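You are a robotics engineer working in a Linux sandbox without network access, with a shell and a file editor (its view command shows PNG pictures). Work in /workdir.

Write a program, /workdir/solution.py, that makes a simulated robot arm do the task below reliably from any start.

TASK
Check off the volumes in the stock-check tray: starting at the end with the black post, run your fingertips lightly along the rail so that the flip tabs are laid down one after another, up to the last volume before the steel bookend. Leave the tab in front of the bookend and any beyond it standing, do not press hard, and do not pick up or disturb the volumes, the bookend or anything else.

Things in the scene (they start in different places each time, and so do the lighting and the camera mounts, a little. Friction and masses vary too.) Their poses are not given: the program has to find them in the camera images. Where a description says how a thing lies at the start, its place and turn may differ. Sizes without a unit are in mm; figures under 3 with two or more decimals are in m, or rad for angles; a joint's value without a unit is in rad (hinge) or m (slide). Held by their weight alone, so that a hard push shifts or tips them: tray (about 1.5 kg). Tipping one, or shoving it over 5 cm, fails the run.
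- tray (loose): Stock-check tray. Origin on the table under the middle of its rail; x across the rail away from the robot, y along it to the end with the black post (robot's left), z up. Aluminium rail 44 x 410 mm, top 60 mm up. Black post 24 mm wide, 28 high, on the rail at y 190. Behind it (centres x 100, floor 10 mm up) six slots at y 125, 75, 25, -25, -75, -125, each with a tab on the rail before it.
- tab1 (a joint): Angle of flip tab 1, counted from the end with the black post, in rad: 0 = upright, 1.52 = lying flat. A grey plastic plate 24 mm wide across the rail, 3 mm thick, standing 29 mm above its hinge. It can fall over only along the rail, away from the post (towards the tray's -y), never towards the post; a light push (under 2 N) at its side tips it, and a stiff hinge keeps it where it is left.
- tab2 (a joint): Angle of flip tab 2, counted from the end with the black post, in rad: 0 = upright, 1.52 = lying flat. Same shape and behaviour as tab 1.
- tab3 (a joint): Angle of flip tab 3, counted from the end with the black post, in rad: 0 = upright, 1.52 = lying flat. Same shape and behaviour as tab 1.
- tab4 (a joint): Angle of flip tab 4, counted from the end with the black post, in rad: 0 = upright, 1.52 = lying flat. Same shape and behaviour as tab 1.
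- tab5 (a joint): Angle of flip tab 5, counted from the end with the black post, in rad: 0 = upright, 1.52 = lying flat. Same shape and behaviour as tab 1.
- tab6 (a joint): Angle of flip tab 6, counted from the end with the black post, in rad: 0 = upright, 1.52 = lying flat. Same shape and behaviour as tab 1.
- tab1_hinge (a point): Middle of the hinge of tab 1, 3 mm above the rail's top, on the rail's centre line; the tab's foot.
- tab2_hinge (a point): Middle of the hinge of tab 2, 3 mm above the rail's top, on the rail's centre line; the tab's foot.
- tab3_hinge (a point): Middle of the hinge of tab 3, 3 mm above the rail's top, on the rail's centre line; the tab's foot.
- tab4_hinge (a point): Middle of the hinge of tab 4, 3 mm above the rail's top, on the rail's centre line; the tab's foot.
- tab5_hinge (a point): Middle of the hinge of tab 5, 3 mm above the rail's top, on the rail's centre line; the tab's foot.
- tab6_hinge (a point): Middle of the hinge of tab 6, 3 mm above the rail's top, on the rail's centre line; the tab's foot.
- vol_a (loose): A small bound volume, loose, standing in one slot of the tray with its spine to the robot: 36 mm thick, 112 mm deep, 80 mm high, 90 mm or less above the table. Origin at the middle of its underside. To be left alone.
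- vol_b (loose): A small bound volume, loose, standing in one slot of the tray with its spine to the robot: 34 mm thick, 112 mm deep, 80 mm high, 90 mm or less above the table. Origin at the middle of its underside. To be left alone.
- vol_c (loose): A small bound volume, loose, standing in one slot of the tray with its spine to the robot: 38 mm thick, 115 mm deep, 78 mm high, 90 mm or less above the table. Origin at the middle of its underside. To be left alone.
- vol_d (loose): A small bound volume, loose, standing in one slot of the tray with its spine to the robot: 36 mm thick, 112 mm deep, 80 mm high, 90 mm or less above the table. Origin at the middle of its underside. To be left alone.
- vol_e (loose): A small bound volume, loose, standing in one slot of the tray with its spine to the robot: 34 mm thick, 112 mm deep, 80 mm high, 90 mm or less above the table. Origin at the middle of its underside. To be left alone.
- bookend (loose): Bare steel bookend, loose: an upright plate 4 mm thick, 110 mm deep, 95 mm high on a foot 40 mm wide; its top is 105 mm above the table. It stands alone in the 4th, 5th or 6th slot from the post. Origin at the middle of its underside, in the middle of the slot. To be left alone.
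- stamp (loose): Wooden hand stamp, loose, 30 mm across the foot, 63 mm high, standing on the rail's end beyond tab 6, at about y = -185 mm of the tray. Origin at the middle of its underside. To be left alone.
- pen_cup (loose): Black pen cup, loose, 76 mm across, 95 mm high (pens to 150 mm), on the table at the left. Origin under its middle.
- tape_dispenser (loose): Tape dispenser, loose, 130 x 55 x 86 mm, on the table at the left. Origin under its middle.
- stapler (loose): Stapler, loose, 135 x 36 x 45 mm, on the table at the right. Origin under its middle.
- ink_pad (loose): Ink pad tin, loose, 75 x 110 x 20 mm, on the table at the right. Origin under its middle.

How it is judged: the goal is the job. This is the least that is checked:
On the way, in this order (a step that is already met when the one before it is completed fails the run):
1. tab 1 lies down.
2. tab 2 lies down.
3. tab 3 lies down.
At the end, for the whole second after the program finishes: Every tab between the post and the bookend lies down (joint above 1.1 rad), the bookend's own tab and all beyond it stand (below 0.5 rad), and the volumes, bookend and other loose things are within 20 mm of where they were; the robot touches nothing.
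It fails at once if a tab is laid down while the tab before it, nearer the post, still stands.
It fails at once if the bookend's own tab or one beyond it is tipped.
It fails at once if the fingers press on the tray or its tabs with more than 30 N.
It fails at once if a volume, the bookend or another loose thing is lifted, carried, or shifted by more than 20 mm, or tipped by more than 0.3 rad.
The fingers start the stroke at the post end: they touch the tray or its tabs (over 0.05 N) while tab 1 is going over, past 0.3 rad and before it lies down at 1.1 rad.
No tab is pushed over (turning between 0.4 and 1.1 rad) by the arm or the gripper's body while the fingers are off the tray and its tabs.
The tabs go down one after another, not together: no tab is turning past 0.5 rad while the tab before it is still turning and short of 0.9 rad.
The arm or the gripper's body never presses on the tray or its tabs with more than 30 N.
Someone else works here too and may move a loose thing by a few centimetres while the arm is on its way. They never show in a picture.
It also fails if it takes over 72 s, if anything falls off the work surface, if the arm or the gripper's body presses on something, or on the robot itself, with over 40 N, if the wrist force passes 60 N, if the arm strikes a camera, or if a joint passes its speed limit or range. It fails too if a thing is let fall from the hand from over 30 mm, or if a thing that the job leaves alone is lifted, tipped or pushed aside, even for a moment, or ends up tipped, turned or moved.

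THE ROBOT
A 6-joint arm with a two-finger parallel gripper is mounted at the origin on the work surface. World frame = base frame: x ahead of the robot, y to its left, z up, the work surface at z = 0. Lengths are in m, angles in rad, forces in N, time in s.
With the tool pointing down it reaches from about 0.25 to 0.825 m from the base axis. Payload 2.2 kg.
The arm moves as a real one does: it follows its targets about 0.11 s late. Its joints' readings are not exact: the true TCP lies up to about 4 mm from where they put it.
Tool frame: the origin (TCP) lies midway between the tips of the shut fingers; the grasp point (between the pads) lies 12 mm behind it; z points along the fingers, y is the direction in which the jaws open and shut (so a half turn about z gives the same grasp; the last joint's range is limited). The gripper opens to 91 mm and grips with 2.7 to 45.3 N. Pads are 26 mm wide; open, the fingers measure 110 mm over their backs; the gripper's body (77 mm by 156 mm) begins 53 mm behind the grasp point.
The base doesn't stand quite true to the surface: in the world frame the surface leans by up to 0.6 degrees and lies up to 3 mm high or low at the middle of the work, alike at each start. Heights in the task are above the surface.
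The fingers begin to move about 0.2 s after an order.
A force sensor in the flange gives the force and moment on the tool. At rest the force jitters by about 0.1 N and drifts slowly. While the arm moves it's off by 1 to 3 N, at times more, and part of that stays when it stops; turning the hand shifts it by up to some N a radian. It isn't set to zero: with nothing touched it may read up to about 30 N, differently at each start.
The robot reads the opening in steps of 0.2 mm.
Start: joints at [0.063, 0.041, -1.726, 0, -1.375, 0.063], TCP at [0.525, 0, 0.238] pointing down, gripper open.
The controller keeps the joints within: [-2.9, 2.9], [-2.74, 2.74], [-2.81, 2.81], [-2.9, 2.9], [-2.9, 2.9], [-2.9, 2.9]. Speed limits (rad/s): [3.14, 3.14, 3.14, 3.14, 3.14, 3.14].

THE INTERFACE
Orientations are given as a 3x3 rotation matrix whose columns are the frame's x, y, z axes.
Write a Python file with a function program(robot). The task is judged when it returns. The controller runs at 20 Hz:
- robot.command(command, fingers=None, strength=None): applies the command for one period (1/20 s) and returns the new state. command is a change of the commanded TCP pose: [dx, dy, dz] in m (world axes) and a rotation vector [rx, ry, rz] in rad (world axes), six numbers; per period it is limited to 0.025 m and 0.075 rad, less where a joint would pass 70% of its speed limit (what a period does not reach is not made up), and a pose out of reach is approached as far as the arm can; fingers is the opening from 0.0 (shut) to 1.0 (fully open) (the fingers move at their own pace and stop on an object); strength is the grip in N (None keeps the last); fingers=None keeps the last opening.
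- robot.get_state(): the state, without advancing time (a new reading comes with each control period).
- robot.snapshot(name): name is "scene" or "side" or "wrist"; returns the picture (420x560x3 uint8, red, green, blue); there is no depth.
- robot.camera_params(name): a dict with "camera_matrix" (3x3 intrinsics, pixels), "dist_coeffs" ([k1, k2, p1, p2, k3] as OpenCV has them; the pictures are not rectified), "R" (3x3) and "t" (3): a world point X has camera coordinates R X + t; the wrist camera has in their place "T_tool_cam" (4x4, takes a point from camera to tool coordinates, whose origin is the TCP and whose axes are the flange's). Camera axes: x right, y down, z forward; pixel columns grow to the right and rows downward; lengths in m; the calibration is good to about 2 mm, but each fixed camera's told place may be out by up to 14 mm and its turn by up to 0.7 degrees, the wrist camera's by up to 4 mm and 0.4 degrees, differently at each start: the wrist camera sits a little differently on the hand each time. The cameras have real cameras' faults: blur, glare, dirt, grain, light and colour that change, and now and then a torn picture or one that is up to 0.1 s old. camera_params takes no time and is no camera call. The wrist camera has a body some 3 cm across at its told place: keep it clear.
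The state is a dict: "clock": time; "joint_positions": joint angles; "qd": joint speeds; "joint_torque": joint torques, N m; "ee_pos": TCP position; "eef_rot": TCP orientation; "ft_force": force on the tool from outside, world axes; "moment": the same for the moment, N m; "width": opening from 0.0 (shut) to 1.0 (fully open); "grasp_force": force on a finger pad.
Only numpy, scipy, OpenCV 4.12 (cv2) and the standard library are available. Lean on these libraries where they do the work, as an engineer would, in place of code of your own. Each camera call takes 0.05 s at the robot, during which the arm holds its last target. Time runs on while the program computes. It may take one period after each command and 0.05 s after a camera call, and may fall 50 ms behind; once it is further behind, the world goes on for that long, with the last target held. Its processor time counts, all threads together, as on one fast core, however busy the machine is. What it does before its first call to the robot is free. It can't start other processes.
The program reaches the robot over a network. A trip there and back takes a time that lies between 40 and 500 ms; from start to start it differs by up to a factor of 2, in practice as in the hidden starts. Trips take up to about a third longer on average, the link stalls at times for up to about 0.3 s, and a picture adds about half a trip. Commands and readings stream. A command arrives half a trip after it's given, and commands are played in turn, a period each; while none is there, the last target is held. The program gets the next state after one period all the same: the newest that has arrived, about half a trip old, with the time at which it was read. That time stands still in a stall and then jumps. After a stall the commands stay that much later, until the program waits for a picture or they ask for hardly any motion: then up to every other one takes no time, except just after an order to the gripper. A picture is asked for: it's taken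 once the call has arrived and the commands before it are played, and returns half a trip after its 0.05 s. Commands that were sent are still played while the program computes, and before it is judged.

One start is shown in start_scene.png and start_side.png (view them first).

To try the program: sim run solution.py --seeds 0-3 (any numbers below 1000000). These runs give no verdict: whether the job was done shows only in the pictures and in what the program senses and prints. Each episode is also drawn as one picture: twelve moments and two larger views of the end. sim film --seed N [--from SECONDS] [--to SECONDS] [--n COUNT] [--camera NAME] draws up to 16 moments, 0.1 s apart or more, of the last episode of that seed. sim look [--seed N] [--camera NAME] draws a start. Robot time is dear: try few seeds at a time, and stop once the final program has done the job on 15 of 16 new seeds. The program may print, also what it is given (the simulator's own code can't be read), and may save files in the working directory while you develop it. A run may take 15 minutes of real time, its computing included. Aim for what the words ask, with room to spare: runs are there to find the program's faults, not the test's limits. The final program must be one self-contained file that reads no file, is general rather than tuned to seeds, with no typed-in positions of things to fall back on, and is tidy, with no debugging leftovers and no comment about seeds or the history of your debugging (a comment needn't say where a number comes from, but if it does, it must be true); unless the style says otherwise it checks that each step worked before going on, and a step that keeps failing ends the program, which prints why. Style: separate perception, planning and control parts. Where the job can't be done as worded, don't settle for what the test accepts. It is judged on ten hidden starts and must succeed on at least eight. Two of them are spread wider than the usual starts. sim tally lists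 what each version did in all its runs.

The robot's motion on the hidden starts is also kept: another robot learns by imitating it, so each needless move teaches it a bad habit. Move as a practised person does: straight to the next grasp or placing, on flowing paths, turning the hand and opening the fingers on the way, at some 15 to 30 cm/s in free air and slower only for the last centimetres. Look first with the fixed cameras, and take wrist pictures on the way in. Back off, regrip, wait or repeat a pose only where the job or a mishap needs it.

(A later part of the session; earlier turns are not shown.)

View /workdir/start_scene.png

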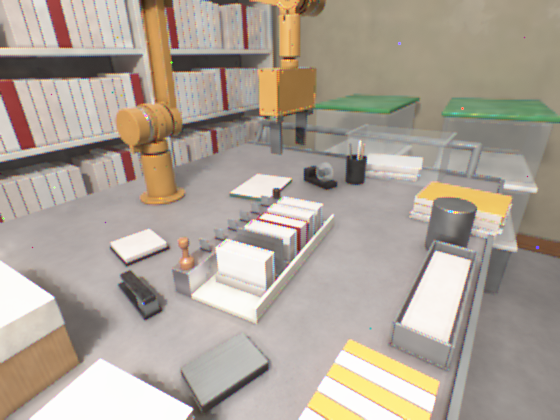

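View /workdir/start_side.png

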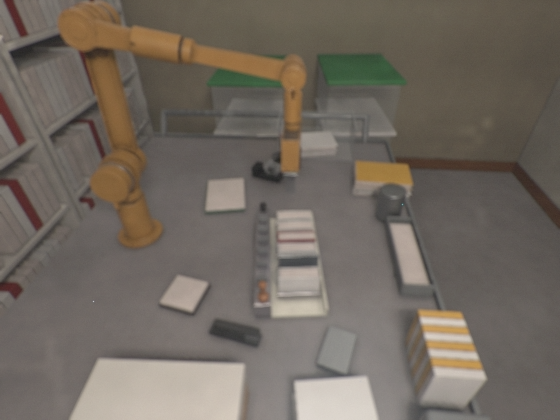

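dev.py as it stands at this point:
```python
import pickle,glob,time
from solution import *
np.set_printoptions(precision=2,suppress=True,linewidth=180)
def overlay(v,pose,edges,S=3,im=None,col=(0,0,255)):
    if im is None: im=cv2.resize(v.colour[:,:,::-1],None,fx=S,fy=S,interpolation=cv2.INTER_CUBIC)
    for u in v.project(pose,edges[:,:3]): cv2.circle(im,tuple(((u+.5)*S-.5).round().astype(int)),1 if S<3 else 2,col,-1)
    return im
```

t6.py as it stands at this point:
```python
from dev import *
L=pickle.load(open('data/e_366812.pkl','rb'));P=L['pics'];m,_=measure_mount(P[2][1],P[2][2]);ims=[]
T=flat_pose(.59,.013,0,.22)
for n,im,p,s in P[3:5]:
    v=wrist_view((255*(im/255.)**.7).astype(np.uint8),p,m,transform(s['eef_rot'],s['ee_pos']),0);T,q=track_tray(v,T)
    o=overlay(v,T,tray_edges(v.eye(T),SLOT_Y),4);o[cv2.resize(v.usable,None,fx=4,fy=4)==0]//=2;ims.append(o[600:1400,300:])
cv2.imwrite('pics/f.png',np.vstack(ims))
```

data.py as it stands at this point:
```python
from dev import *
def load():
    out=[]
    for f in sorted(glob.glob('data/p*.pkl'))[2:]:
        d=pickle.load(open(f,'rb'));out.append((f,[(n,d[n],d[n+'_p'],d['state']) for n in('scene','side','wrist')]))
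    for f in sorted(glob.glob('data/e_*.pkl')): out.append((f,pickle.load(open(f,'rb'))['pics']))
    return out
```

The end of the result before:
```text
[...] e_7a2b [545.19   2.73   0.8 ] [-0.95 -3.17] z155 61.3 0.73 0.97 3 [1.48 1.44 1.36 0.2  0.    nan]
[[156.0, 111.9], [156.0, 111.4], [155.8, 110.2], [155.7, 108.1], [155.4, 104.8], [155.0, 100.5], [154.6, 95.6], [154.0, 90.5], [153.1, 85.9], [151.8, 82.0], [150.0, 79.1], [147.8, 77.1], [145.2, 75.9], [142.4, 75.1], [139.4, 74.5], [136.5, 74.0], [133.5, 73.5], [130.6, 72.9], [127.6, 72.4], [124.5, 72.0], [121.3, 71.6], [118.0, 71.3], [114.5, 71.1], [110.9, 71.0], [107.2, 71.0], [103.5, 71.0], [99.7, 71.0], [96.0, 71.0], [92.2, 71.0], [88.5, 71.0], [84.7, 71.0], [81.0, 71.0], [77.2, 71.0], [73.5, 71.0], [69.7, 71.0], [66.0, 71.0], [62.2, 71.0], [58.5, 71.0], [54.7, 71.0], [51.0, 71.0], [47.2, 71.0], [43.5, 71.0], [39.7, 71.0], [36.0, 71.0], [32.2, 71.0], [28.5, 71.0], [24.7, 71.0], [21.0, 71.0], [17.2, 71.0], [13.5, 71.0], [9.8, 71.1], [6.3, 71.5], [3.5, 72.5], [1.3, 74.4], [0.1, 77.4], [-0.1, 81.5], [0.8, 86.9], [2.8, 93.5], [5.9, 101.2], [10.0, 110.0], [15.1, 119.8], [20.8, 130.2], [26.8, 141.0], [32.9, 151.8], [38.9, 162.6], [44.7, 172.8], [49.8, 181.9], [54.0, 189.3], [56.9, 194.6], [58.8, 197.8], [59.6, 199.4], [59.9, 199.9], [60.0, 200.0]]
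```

```bash
cd /workdir; cat > wrap_tail.py <<'E'

import pickle, hashlib
TOUCH=True
class Rec:
    def __init__(s,r): s.r=r;s.L={'pics':[],'log':[]}
    def get_state(s): return s.r.get_state()
    def camera_params(s,n): return s.r.camera_params(n)
    def snapshot(s,n):
        im=s.r.snapshot(n);s.L['pics'].append((n,im,s.r.camera_params(n),s.r.get_state()));return im
    def command(s,c,**k):
        st=s.r.command(c,**k);s.L['log'].append((len(s.L['pics']),s.job.arm.target[:3,3].copy(),st));return st
_tt,_ta,_bs=track_tray,tab_angles,bookend_slot
def program(robot):
    global track_tray,tab_angles,bookend_slot
    R=Rec(robot);job=R.job=StockCheck(R);Ts=R.L['T']=[]
    def track_tray(v,g):
        T,q=_tt(v,g);Ts.append(T);print('t %.2f'%robot.get_state()['clock'],(T[:3,3]*1e3).round(1),'yaw %.3f'%yaw_of(T),(T[:2,2]*1e3).round(1),'z155 %.1f q %.2f'%(apply(T,[0,.155,.06])[2]*1e3,q));return T,q
    def tab_angles(v,T):
        a=_ta(v,T);print('tabs',a.round(2));return a
    def bookend_slot(v,T):
        print('odd',slot_oddness(v,T).round(2));return _bs(v,T)
    n=None
    try: n=job.run();print('DONE',n,robot.get_state()['clock'])
    except Failure as f: print('STOPPED',f)
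    R.L['n']=n
    if TOUCH and n:
        arm=job.arm;R.L['touch']=[]
        for y in (-90,155):
            arm.follow(job.tray,[((-29,y,140),.25),((-29,y,70),.2),((-29,y,64.5),.05)]);arm.hold(6)
            f0=robot.get_state()['ft_force']
            for i in range(60):
                s=arm.step_to(arm.target[:3,3]-[0,0,.00025],arm.target[:3,:3])
                if s['ft_force'][2]-f0[2]>2.5:break
            print('touch',y,(s['ee_pos']*1e3).round(1),'est',[round(apply(T,apply(np.linalg.inv(T),s['ee_pos'])*[1,1,0]+[0,0,.06])[2]*1e3,1) for T in Ts]);R.L['touch'].append(s['ee_pos'])
            arm.lift(job.tray)
    h=hashlib.md5(R.L['pics'][0][1].tobytes()).hexdigest()[:6];print(h)
    pickle.dump(R.L,open('/workdir/data/r_%s.pkl'%h,'wb'))
E
cat solution.py wrap_tail.py > devrun.py; sim run devrun.py --seeds 2-7 | sed 's/np.float64//g'
```

```text
seed 2: ran (21.0 s, 1.15 s of it while the program computed)
  peaks (forces smoothed over 0.04 s; joint_speed as a share of its limit): {'wrist_N': 2.93, 'joint_speed': 0.2}
  printed:
    t 1.18 [475.8 -33.2   0.6] yaw -0.212 [-2.9 -7.5] z155 61.8 q 0.84
    odd [0.1  0.06 0.03 0.4  0.03 0.07]
    t 2.90 [473.6 -34.3  -2. ] yaw -0.206 [-1.3 -3.4] z155 58.6 q 0.72
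    t 7.28 [475.6 -32.8   0.6] yaw -0.211 [-2.1 -6.9] z155 61.7 q 0.88
    tabs [0.28 0.16 0.   0.16 0.2  0.  ]
    t 9.00 [474.  -34.3  -1.3] yaw -0.205 [-1.3 -3.3] z155 59.3 q 0.72
    t 13.35 [ 4.753e+02 -3.300e+01  1.000e-01] yaw -0.211 [-1.5 -5.7] z155 61.0 q 0.80
    tabs [0.24 0.16 0.   0.16 0.2  0.12]
    t 15.07 [474.1 -34.2  -1.2] yaw -0.206 [-1.1 -3.2] z155 59.3 q 0.65
    t 19.52 [ 4.755e+02 -3.290e+01  2.000e-01] yaw -0.211 [-1.6 -6.1] z155 61.2 q 0.79
    tabs [1.48 0.16 0.   0.16 0.2  0.08]
    STOPPED tab 2 does not lie down
    cd4232
seed 3: ran (20.5 s, 1.08 s of it while the program computed)
  peaks (forces smoothed over 0.04 s; joint_speed as a share of its limit): {'wrist_N': 15.26, 'joint_speed': 0.13}
  printed:
    t 1.22 [582.4 -10.3   2.1] yaw 0.034 [ 0.2 -4.5] z155 62.8 q 0.81
    odd [0.08 0.05 0.02 0.79 0.02 0.02]
    t 3.07 [581.  -13.1  -2.3] yaw 0.035 [-0.1 -1. ] z155 57.9 q 0.76
    t 7.44 [581.9 -10.2   1. ] yaw 0.032 [-0.1 -6.4] z155 62.0 q 0.77
    tabs [0.28 0.12 0.04 0.08 0.2  0.04]
    t 9.16 [581.1 -12.6  -1.3] yaw 0.034 [-0.1 -2.4] z155 59.1 q 0.78
    t 13.57 [581.9 -10.2   0.9] yaw 0.032 [-0.2 -7. ] z155 62.0 q 0.81
    tabs [0.28 0.12 0.08 0.08 0.2  0.04]
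    t 15.27 [580.7 -13.3  -2.7] yaw 0.036 [ 0.1 -1. ] z155 57.5 q 0.78
    t 18.99 [586.4 -29.1   1.3] yaw 0.058 [-0.4 -4.4] z155 62.0 q 0.80
    tabs [0.24 0.04 0.   0.08 0.2   nan]
    STOPPED tab 1 does not lie down
    e0550c
seed 4: ran (11.74 s, 0.92 s of it while the program computed)
  peaks (forces smoothed over 0.04 s; joint_speed as a share of its limit): {'wrist_N': 2.24, 'joint_speed': 0.21}
  printed:
    t 1.45 [ 4.539e+02 -2.280e+01  1.000e-01] yaw -0.212 [-0.7 -5.3] z155 60.9 q 0.73
    odd [0.08 0.02 0.02 0.03 0.02 0.64]
    t 3.33 [ 4.528e+02 -2.810e+01 -3.000e-01] yaw -0.209 [-0.3 -0.6] z155 59.8 q 0.72
    t 9.12 [453.5 -23.3  -0.9] yaw -0.209 [-0.2 -2.8] z155 59.6 q 0.83
    tabs [ nan 1.52 1.32 1.32 1.32 0.2 ]
    t 9.68 [453.4 -23.7  -1.5] yaw -0.208 [-0.3 -2.8] z155 59.0 q 0.88
    tabs [ nan 1.52 1.28 1.28 1.24 0.16]
    t 10.24 [453.2 -24.2  -1.8] yaw -0.208 [-0.2 -2.5] z155 58.6 q 0.87
    tabs [ nan 1.52 1.28 1.28 1.24 0.16]
    STOPPED the tabs are out of view or the bookend's is tipped: angles [ nan 1.52 1.28 1.28 1.24 0.16]
    bb0f5f
seed 5: ran (21.42 s, 1.22 s of it while the program computed)
  peaks (forces smoothed over 0.04 s; joint_speed as a share of its limit): {'wrist_N': 4.41, 'joint_speed': 0.15}
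  printed:
    t 1.16 [548.7  39.7  -1.1] yaw -0.113 [-0.3 -0.3] z155 58.9 q 0.95
    odd [0.01 0.03 0.01 0.03 0.66 0.04]
    t 3.11 [550.1  38.7   4.6] yaw -0.112 [-0.4 -1.6] z155 64.9 q 0.71
    t 8.05 [548.6  40.1  -0.7] yaw -0.113 [-0.2 -1.3] z155 59.5 q 0.87
    tabs [1.08 1.08 1.12 1.08 0.2  0.12]
    t 9.83 [549.3  39.    0.6] yaw -0.104 [ 0.1 -1.5] z155 60.8 q 0.75
    t 14.79 [549.4  41.1   2.3] yaw -0.112 [-1.3 -5.7] z155 63.2 q 0.85
    tabs [1.36 1.32 0.16 0.   0.2  0.08]
    t 16.28 [547.9  38.9  -1.1] yaw -0.113 [-0.3 -2.6] z155 59.3 q 0.77
    t 19.93 [549.4  41.1   2.4] yaw -0.112 [-1.1 -5.3] z155 63.3 q 0.86
    tabs [1.36 1.48 1.48 0.   0.2  0.08]
    STOPPED tab 4 does not lie down
    a0b218
seed 6: ran (10.63 s, 0.93 s of it while the program computed)
  peaks (forces smoothed over 0.04 s; joint_speed as a share of its limit): {'wrist_N': 2.28, 'joint_speed': 0.14}
  printed:
    t 0.95 [532.8 -93.6  -0.9] yaw -0.066 [-0.5 -4.6] z155 59.8 q 0.83
    odd [0.02 0.04 0.03 0.03 0.04 0.54]
    t 2.71 [532.4 -94.7  -1.1] yaw -0.066 [-0.4 -2.6] z155 59.3 q 0.76
    t 8.30 [533.2 -94.5  -0.7] yaw -0.066 [-0. -3.] z155 59.7 q 0.87
    tabs [ nan 1.52 0.32 1.32 1.32 0.04]
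    t 8.73 [533.2 -94.3  -0.7] yaw -0.066 [ 0. -3.] z155 59.7 q 0.85
    tabs [ nan 1.52 0.32 1.36 1.32 0.08]
    t 9.15 [533.  -94.6  -1.4] yaw -0.066 [-0.  -2.3] z155 58.9 q 0.84
    tabs [ nan 1.52 0.2  1.28 1.24 0.04]
    STOPPED the tabs are out of view or the bookend's is tipped: angles [ nan 1.52 0.2  1.28 1.24 0.04]
    f0207d
seed 7: ran (11.58 s, 1.01 s of it while the program computed)
  peaks (forces smoothed over 0.04 s; joint_speed as a share of its limit): {'wrist_N': 2.49, 'joint_speed': 0.18}
  printed:
    t 1.23 [457.3  35.3   1.7] yaw -0.141 [-1.  -7.1] z155 62.8 q 0.79
    odd [0.02 0.02 0.01 0.02 0.03 0.65]
    t 3.28 [455.5  34.6  -1.2] yaw -0.145 [-0.3 -2.8] z155 59.3 q 0.76
    t 8.96 [456.9  35.6   0.6] yaw -0.137 [-0.1 -2.2] z155 60.9 q 0.83
    tabs [ nan 0.44 0.32 0.08 0.04 0.04]
    t 9.54 [4.565e+02 3.520e+01 2.000e-01] yaw -0.137 [-0.1 -2.2] z155 60.5 q 0.83
    tabs [ nan 0.44 0.24 0.08 0.04 0.  ]
    t 10.10 [4.564e+02 3.530e+01 3.000e-01] yaw -0.137 [-0.1 -2.1] z155 60.6 q 0.84
    tabs [ nan 0.44 0.24 0.08 0.04 0.04]
    STOPPED the tabs are out of view or the bookend's is tipped: angles [ nan 0.44 0.24 0.08 0.04 0.04]
    d9f74a
seed 2 drawn, picture: /workdir/pics/film_20_2.png
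seed 3 drawn, picture: /workdir/pics/film_20_3.png
seed 4 drawn, picture: /workdir/pics/film_20_4.png
seed 5 drawn, picture: /workdir/pics/film_20_5.png
seed 6 drawn, picture: /workdir/pics/film_20_6.png
seed 7 drawn, picture: /workdir/pics/film_20_7.png
6 run
```

```bash
cd /workdir; cat > t9.py <<'E'
from dev import *
import sys
rows=[]
for h in sys.argv[1:]:
    L=pickle.load(open('data/r_%s.pkl'%h,'rb'));P=L['pics']
    rows.append(np.hstack([p[1][60:300,:,::-1] for p in (P[3],P[4],P[-1])]))
cv2.imwrite('pics/f.png',np.vstack(rows))
E
python3 t9.py cd4232 e0550c bb0f5f a0b218 f0207d d9f74a
cat > t10.py <<'E'
from dev import *
import sys
L=pickle.load(open('data/r_%s.pkl'%sys.argv[1],'rb'));k=int(sys.argv[2]);Ti=np.linalg.inv(L['T'][k-3]);f0=L['pics'][k-1][3]['ft_force']
for n,c,s in L['log']:
    if n==k:print('%.2f'%s['clock'],apply(Ti,c)*1e3,apply(Ti,s['ee_pos'])*1e3,s['ft_force']-f0)
E
python3 t10.py e0550c 8; python3 t10.py cd4232 4 | head -70
```

View /workdir/pics/f.png

```text
15.30 [  1.78 158.34 116.4 ] [  2.22 158.76 117.36] [-0.31 -0.11  0.23]
15.36 [  1.65 158.16 115.97] [  2.22 158.76 117.35] [-0.47 -0.17  0.24]
15.41 [  1.42 157.81 114.89] [  2.22 158.76 117.35] [-0.48 -0.27  0.27]
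15.47 [  1.09 157.29 112.86] [  2.22 158.76 117.35] [-0.26  0.27  0.13]
15.51 [  0.73 156.64 109.75] [  2.22 158.76 117.35] [-0.22 -0.06  0.  ]
15.56 [  0.4  155.96 105.62] [  2.26 158.77 117.35] [-0.07 -0.1   0.25]
15.59 [  0.16 155.31 100.74] [  2.34 158.79 117.35] [-0.54 -0.38  0.03]
15.64 [  0.03 154.76  95.42] [  2.3  158.78 117.  ] [0.46 0.47 0.75]
15.71 [  0.   154.26  90.04] [  1.88 158.66 115.68] [ 0.73 -0.09  0.3 ]
15.76 [  0.   153.63  84.96] [  1.54 158.57 113.79] [0.52 0.01 0.09]
15.81 [  0.   152.69  80.5 ] [  1.14 158.44 110.97] [-0.1   0.44  0.48]
15.86 [ -0.   151.29  76.92] [  0.83 157.95 107.1 ] [-0.91  0.44 -0.43]
15.90 [  0.   149.4   74.31] [  0.58 157.34 103.14] [-0.98  0.54  0.16]
15.96 [  0.   147.05  72.61] [  0.25 156.39  96.9 ] [ 0.23 -0.04  0.27]
16.01 [  0.   144.35  71.57] [  0.03 155.51  91.37] [-0.17 -0.02 -0.38]
16.06 [  0.   141.46  70.91] [ -0.13 154.52  86.11] [-1.4   0.21 -0.97]
16.12 [  0.   138.51  70.37] [ -0.25 153.07  80.78] [-1.33  0.73 -0.49]
16.16 [ -0.   135.56  69.83] [ -0.28 151.73  77.73] [-0.15  1.04 -0.56]
16.21 [  0.   132.61  69.29] [ -0.28 149.75  74.98] [0.33 0.3  0.2 ]
16.27 [  0.   129.65  68.76] [ -0.16 146.95  72.98] [-0.04  0.95  0.75]
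16.31 [  0.   126.64  68.26] [ -0.02 144.7   72.16] [0.13 0.38 0.48]
16.36 [  0.   123.54  67.83] [  0.13 141.81  71.34] [-0.54 -0.2   0.1 ]
16.42 [  0.   120.31  67.48] [  0.18 138.31  70.4 ] [-1.83  0.17  0.72]
16.46 [  0.   116.92  67.23] [  0.15 135.78  69.73] [-0.65  0.31  0.19]
16.51 [  0.   113.39  67.09] [  0.06 132.75  68.9 ] [-0.9   0.23  0.17]
16.55 [  0.   109.74  67.02] [  0.21 130.75  68.56] [-1.78  6.89  6.32]
16.61 [  0.   106.02  67.  ] [  0.79 128.69  68.61] [-3.44  9.94  9.58]
16.66 [  0.   106.02  67.24] [  1.27 126.54  68.64] [-3.99 11.73 11.13]
16.71 [  0.   106.02  68.34] [  1.46 123.92  68.63] [-2.99  9.22 11.79]
16.76 [  0.   106.02  71.08] [  1.69 120.76  68.61] [-2.74 10.   11.52]
16.81 [  0.   106.02  76.08] [  1.86 117.31  68.59] [-2.99  9.95 10.43]
16.87 [  0.   106.02  83.58] [  1.99 113.15  68.58] [-2.24  9.29 10.44]
16.90 [  0.   106.02  93.15] [  2.05 111.15  68.57] [-1.72  8.15 10.52]
16.94 [  0.   106.02 103.62] [  2.03 109.57  68.6 ] [-1.91  8.17  8.55]
17.00 [  0.   106.02 113.47] [  1.96 108.28  68.77] [0.14 2.63 1.8 ]
17.05 [  0.   106.02 121.42] [  1.71 107.16  69.61] [ 0.48  1.27 -0.29]
17.10 [  0.   106.02 126.92] [ -0.24 105.97  72.46] [ 0.37  1.13 -0.5 ]
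17.15 [  0.   106.02 130.11] [ -2.89 104.97  77.38] [ 0.37  1.05 -1.63]
17.21 [  0.   106.02 131.54] [ -5.03 104.41  86.19] [ 0.29 -0.3  -0.99]
17.27 [  0.   106.02 131.95] [ -4.87 104.39  97.64] [ 0.5  -0.68 -2.21]
17.31 [  0.   106.02 132.  ] [ -4.24 104.48 105.89] [ 0.34  0.23 -0.94]
17.37 [  0.   106.02 132.  ] [ -3.4  104.64 115.83] [-0.09 -0.67 -0.35]
17.40 [  0.   106.02 132.  ] [ -2.84 104.75 120.46] [-0.39 -0.07 -0.77]
17.46 [  0.   106.02 132.  ] [ -1.79 104.95 126.33] [-0.08 -0.24 -0.3 ]
17.51 [  0.   106.02 132.  ] [ -1.16 105.06 129.14] [ 0.12 -0.03 -0.7 ]
17.56 [  0.   106.02 132.  ] [ -0.86 105.11 130.41] [-0.49  0.5  -0.15]
17.61 [ -0.03 105.89 132.2 ] [ -0.75 105.14 130.87] [-0.04  0.31 -0.15]
17.67 [ -0.16 105.27 133.1 ] [ -0.65 105.15 131.15] [ 0.25 -0.   -0.38]
17.72 [ -0.49 103.75 135.35] [ -0.5  105.18 131.38] [-0.27  0.63  0.  ]
17.76 [ -1.1  100.97 139.46] [ -0.35 105.21 131.57] [ 0.54  0.64 -0.19]
17.81 [ -2.    96.79 145.63] [ -0.18 105.24 131.78] [-0.15  0.77 -0.34]
17.86 [ -3.18  91.36 153.66] [ -0.07 105.26 131.95] [ 0.01  0.5  -0.09]
17.91 [ -4.55  85.07 162.95] [ -0.14 105.25 132.33] [-0.51  0.58 -0.78]
17.97 [ -5.97  78.57 172.56] [ -0.48 104.84 133.74] [ 0.11  0.27 -0.26]
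18.01 [ -7.27  72.58 181.42] [ -0.9  103.67 135.76] [ 0.    0.41 -1.  ]
18.06 [ -8.34  67.63 188.73] [ -1.61 101.07 139.77] [-0.25  1.04 -1.41]
18.10 [ -9.13  63.99 194.11] [ -2.32  97.85 144.61] [-2.07  0.91 -0.67]
18.16 [ -9.63  61.69 197.51] [ -3.45  91.87 153.62] [ 0.61 -1.18 -0.28]
18.21 [ -9.89  60.51 199.24] [ -4.44  85.78 162.86] [ 1.19 -0.03  0.38]
18.25 [ -9.98  60.08 199.88] [ -5.25  80.53 170.91] [ 1.26  1.17 -0.67]
18.30 [-10.  60. 200.] [ -6.17  74.51 180.14] [0.78 2.19 0.67]
18.34 [-10.  60. 200.] [ -6.87  70.08 186.91] [0.37 1.61 1.25]
18.41 [-10.  60. 200.] [ -7.78  64.61 195.06] [-0.83  0.02  0.75]
18.47 [-10.  60. 200.] [ -8.39  61.68 199.16] [-0.57  0.62  0.09]
18.52 [-10.  60. 200.] [ -8.84  60.38 200.72] [ 0.54 -0.39  0.82]
18.56 [-10.  60. 200.] [ -9.16  59.89 201.08] [ 0.18  0.61 -0.23]
2.97 [  2.77 157.1  115.14] [  3.38 157.08 116.32] [-0.11 -0.28 -0.02]
3.00 [  2.58 157.01 114.74] [  3.32 157.14 116.26] [ 0.36 -0.25  0.17]
3.07 [  2.21 156.81 113.69] [  3.19 157.31 116.16] [ 0.29 -0.23 -0.21]
3.12 [  1.7  156.49 111.72] [  3.14 157.4  116.12] [ 0.29 -0.36  0.09]
3.17 [  1.13 156.05 108.67] [  3.18 157.3  116.1 ] [ 0.58 -0.12 -0.11]
3.22 [  0.62 155.55 104.6 ] [  3.21 157.23 116.03] [ 0.09 -0.69  0.13]
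3.27 [  0.25 155.03  99.76] [  3.12 157.2  115.78] [ 0.09 -0.51  0.27]
3.30 [  0.05 154.48  94.55] [  3.03 157.16 115.45] [ 0.57 -0.63  0.31]
3.37 [  0.   153.81  89.46] [  2.7  156.98 113.99] [ 0.47 -0.2   0.57]
3.42 [  0.   152.85  84.94] [  2.26 156.73 111.74] [ 0.37 -0.24  0.29]
3.46 [ -0.   151.48  81.26] [  1.78 156.47 109.06] [ 0.28 -0.    0.53]
3.52 [ -0.   149.62  78.56] [  1.05 156.06 104.17] [1.09 0.68 0.85]
3.57 [  0.   147.29  76.77] [  0.46 155.71  99.22] [-0.06  0.64  0.41]
3.62 [ -0.   144.62  75.67] [ -0.09 155.4   94.01] [-0.62 -0.98  0.29]
3.65 [ -0.   141.75  74.97] [ -0.45 155.18  90.6 ] [-0.03 -0.74 -0.41]
3.72 [  0.   138.81  74.42] [ -0.85 154.03  84.57] [-0.42 -0.67 -0.04]
3.76 [ -0.   135.86  73.88] [ -0.92 152.73  81.58] [-0.71  0.57  0.03]
3.82 [  0.   132.91  73.35] [ -0.83 150.26  78.53] [-0.37  0.63  0.37]
3.86 [  0.   129.95  72.82] [ -0.66 148.12  77.12] [ 0.13 -0.31  0.97]
3.92 [ -0.   126.94  72.31] [ -0.51 144.69  75.34] [-0.12  0.62  0.39]
3.97 [ -0.   123.86  71.87] [ -0.54 141.48  73.81] [ 0.34  0.23 -0.27]
4.02 [ -0.   120.64  71.51] [ -0.65 138.17  72.48] [ 0.11  0.12 -1.31]
4.07 [ -0.   117.27  71.26] [ -0.58 135.1   71.88] [1.08 2.52 1.23]
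4.12 [ -0.   113.75  71.1 ] [ -0.48 132.33  71.87] [-1.44  2.61 -0.11]
4.17 [  0.   110.11  71.03] [ -0.08 129.51  71.82] [-1.46  2.58 -0.16]
4.22 [ -0.   106.39  71.  ] [  0.14 126.41  71.82] [0.52 2.09 0.08]
4.27 [ -0.   102.65  71.  ] [  0.26 123.11  71.79] [ 1.28  1.2  -0.03]
4.32 [-0.  98.9 71. ] [  0.33 119.69  71.71] [0.5  1.14 0.37]
4.37 [-0.   95.15 71.  ] [  0.35 116.15  71.63] [-0.33  0.66  0.17]
4.42 [-0.  91.4 71. ] [  0.35 112.52  71.59] [-0.41  0.22  0.2 ]
4.47 [-0.   87.65 71.  ] [  0.36 108.83  71.59] [-0.28  1.39  0.09]
4.50 [-0.  83.9 71. ] [  0.37 106.34  71.62] [-0.93  1.83  0.95]
4.57 [-0.   80.15 71.  ] [  0.35 101.33  71.65] [ 0.83  0.75 -0.22]
4.61 [-0.  76.4 71. ] [ 0.36 98.2  71.68] [ 0.37 -0.91  0.26]
4.67 [-0.   72.65 71.  ] [ 0.36 93.84 71.71] [0.45 0.31 0.54]
4.72 [-0.  68.9 71. ] [ 0.38 90.13 71.74] [ 0.94 -0.25  0.67]
4.75 [-0.   65.15 71.  ] [ 0.39 87.65 71.76] [ 0.29  0.33 -0.32]
4.80 [-0.  61.4 71. ] [ 0.42 84.07 71.79] [ 0.75  3.56 -0.7 ]
4.87 [-0.   57.65 71.  ] [ 0.53 79.43 71.84] [ 0.79  2.4  -0.23]
4.92 [-0.  53.9 71. ] [ 0.55 75.7  71.95] [ 0.26  0.91 -0.32]
4.97 [-0.   50.15 71.  ] [ 0.53 71.84 72.  ] [-0.32  0.61  0.03]
5.00 [ 0.  46.4 71. ] [ 0.47 69.24 72.  ] [-0.24  0.97 -1.71]
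5.07 [-0.   42.65 71.  ] [ 0.32 64.05 71.92] [-0.2  0.3 -0.5]
5.11 [-0.  38.9 71. ] [ 0.27 60.84 71.87] [ 0.26 -0.56 -0.91]
5.17 [-0.   35.15 71.  ] [ 0.47 56.48 71.82] [-0.13  0.01 -0.6 ]
5.22 [-0.  31.4 71. ] [ 0.44 52.69 71.8 ] [-0.28  0.04 -0.91]
5.27 [-0.   27.65 71.  ] [ 0.43 48.92 71.8 ] [ 0.6   0.07 -0.21]
5.31 [-0.  23.9 71. ] [ 0.39 45.78 71.77] [-0.09  0.87 -1.33]
5.37 [-0.   20.15 71.  ] [ 0.39 41.41 71.76] [-0.37  1.03 -0.75]
5.41 [-0.  16.4 71. ] [ 0.41 38.32 71.79] [-0.57  1.42  0.09]
5.47 [-0.   12.65 71.  ] [ 0.44 34.11 71.82] [-0.03  2.53  0.24]
5.52 [-0.    8.98 71.1 ] [ 0.48 30.59 71.81] [-0.62  2.8   0.14]
5.57 [-0.    5.63 71.56] [ 0.51 26.89 71.87] [-0.04  2.36  0.34]
5.62 [-0.    2.87 72.73] [ 0.54 23.07 71.94] [0.14 0.98 0.58]
5.67 [-0.    0.93 74.86] [ 0.51 19.19 71.95] [ 0.56  0.29 -0.6 ]
5.71 [-0.01 -0.05 78.11] [ 0.47 15.97 71.93] [1.24 0.08 0.49]
5.77 [-0.05  0.   82.55] [ 0.41 11.54 71.94] [ 0.31 -0.42  0.92]
5.82 [-0.19  1.15 88.21] [ 0.47  7.99 72.13] [ 0.2   0.28 -0.66]
5.87 [-0.49  3.4  95.06] [ 0.82  4.89 72.76] [-0.47 -1.46 -0.55]
5.91 [ -0.98   6.74 103.04] [ 1.45  2.86 73.82] [ 0.19 -0.62 -0.19]
5.97 [ -1.68  11.09 112.08] [ 1.    0.72 76.02] [-0.48  0.17 -0.69]
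6.01 [ -2.54  16.29 122.  ] [-0.4  -0.21 78.12] [-0.05 -0.33 -0.9 ]
6.06 [ -3.52  22.07 132.52] [-2.45 -0.66 81.26] [-0.21 -0.47  0.26]
6.12 [ -4.55  28.11 143.31] [-4.33 -0.54 86.79] [-0.83 -0.83 -1.4 ]
6.17 [ -5.59  34.22 154.16] [-4.45  1.5  94.02] [-0.27 -0.69 -0.58]
6.21 [ -6.62  40.23 164.86] [ -4.24   4.29 101.16] [-0.36 -0.32 -1.2 ]
6.25 [ -7.59  45.89 174.92] [ -4.34   7.79 108.87] [-0.23 -1.84 -0.51]
6.32 [ -8.43  50.84 183.72] [ -5.08  14.54 122.1 ] [-0.23 -0.11 -0.42]
6.37 [ -9.1   54.75 190.67] [ -5.85  20.24 132.58] [-0.13  1.85 -0.62]
6.41 [ -9.57  57.46 195.49] [ -6.53  25.22 141.54] [-0.56 -0.84 -1.22]
```

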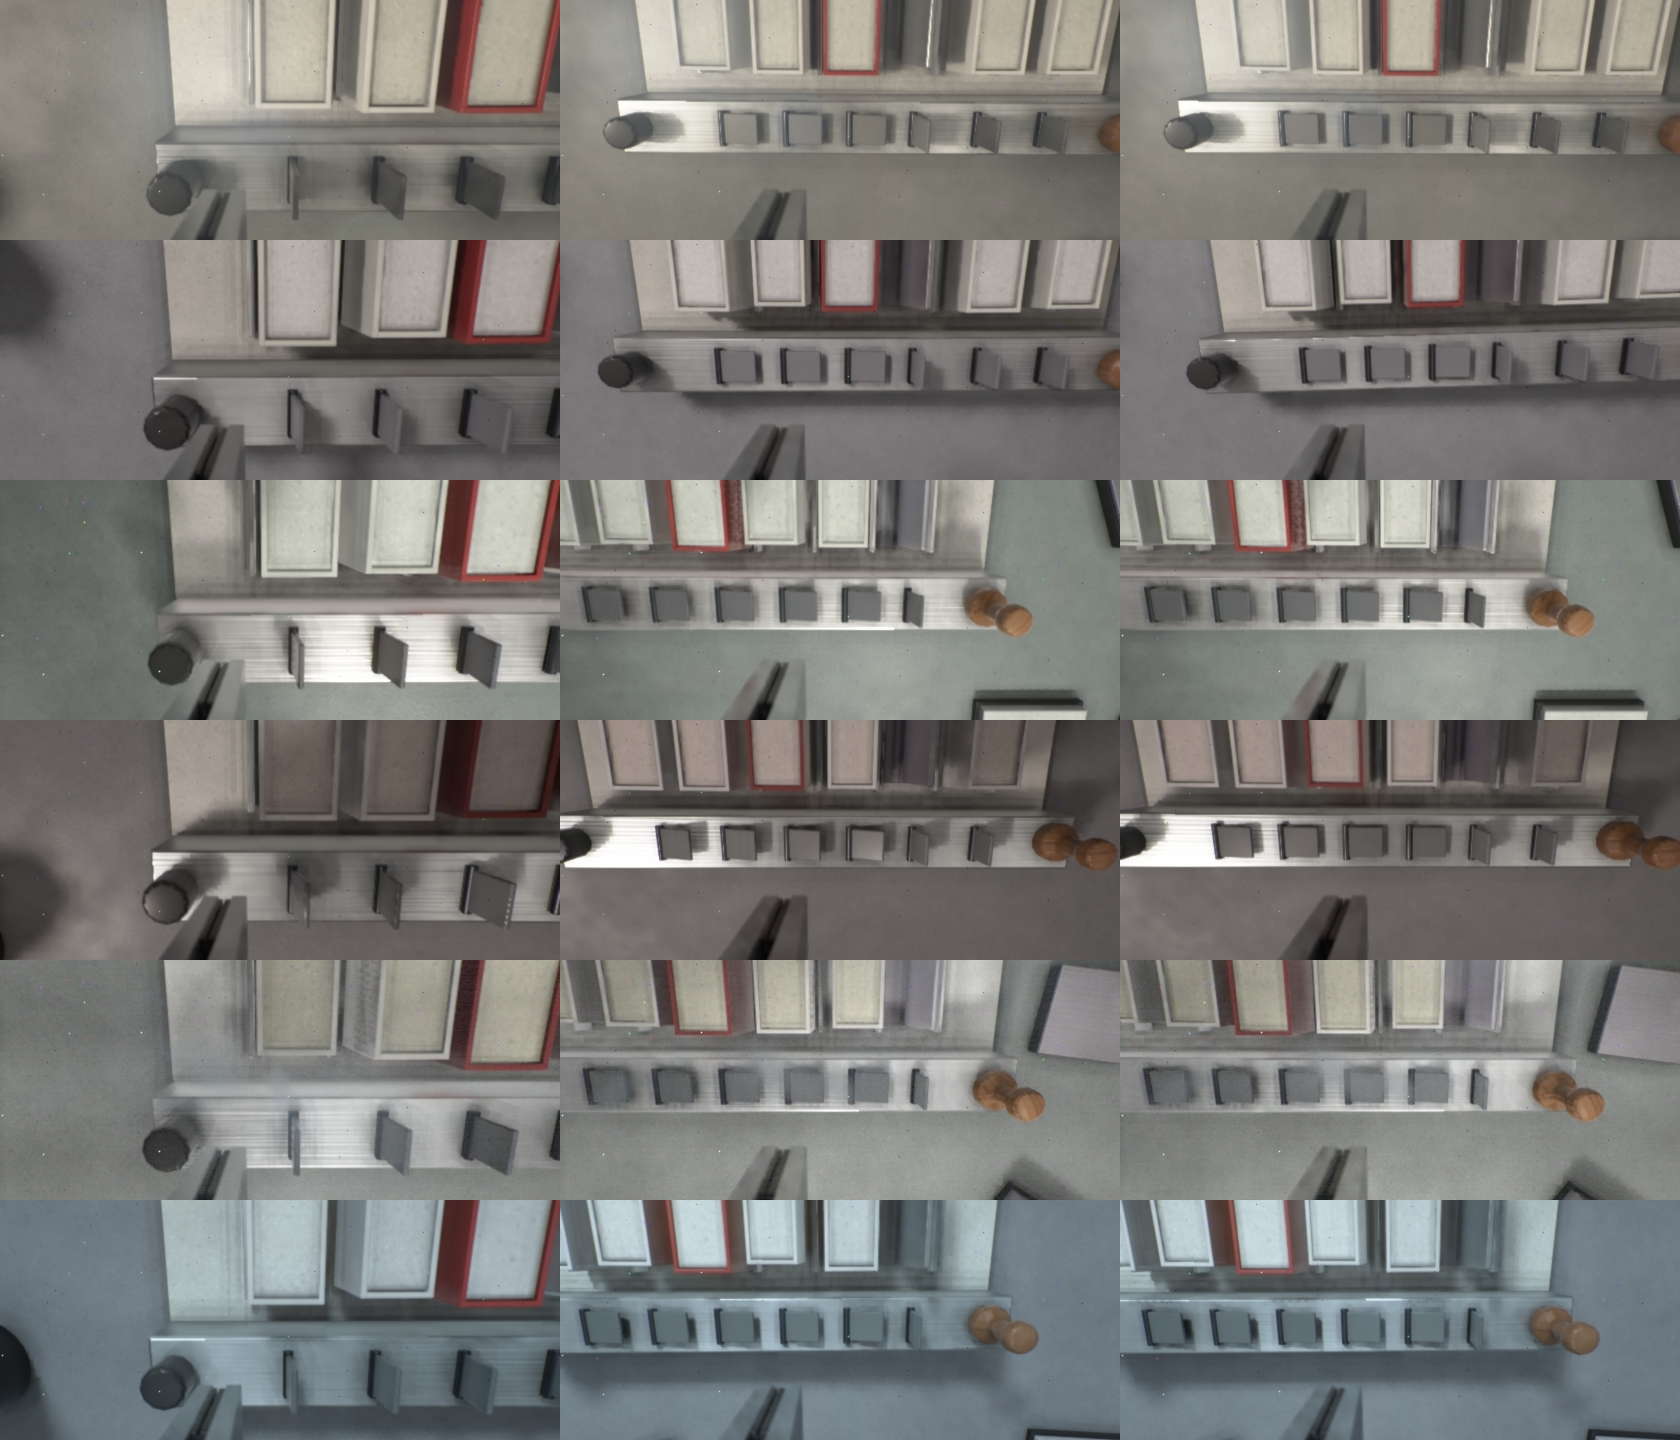

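```bash
cd /workdir; sed -i "s#glob.glob('data/e_\*.pkl')#glob.glob('data/[er]_*.pkl')#" data.py; cat > t6.py <<'E'
from dev import *
ims=[]
for h,ks in(('a0b218',(3,4,6)),('e0550c',(3,4))):
  L=pickle.load(open('data/r_%s.pkl'%h,'rb'));P=L['pics'];m,_=measure_mount(P[2][1],P[2][2])
  for k in ks:
    n,im,p,s=P[k];T=L['T'][k-2]
    v=wrist_view((255*(im/255.)**.7).astype(np.uint8),p,m,s);eye=v.eye(T)
    E=unhidden(np.vstack([frame_edges(8)] + [hinge_edges(y, eye, 4) for y in SLOT_Y]), eye)
    o=overlay(v,T,E,4);r=int(v.project(T,np.array([[0,0,.06]]))[0,1]*4);ims.append(o[r-220:r+180,100:2100])
cv2.imwrite('pics/f.png',np.vstack(ims))
E
python3 t6.py
```

View /workdir/pics/f.png

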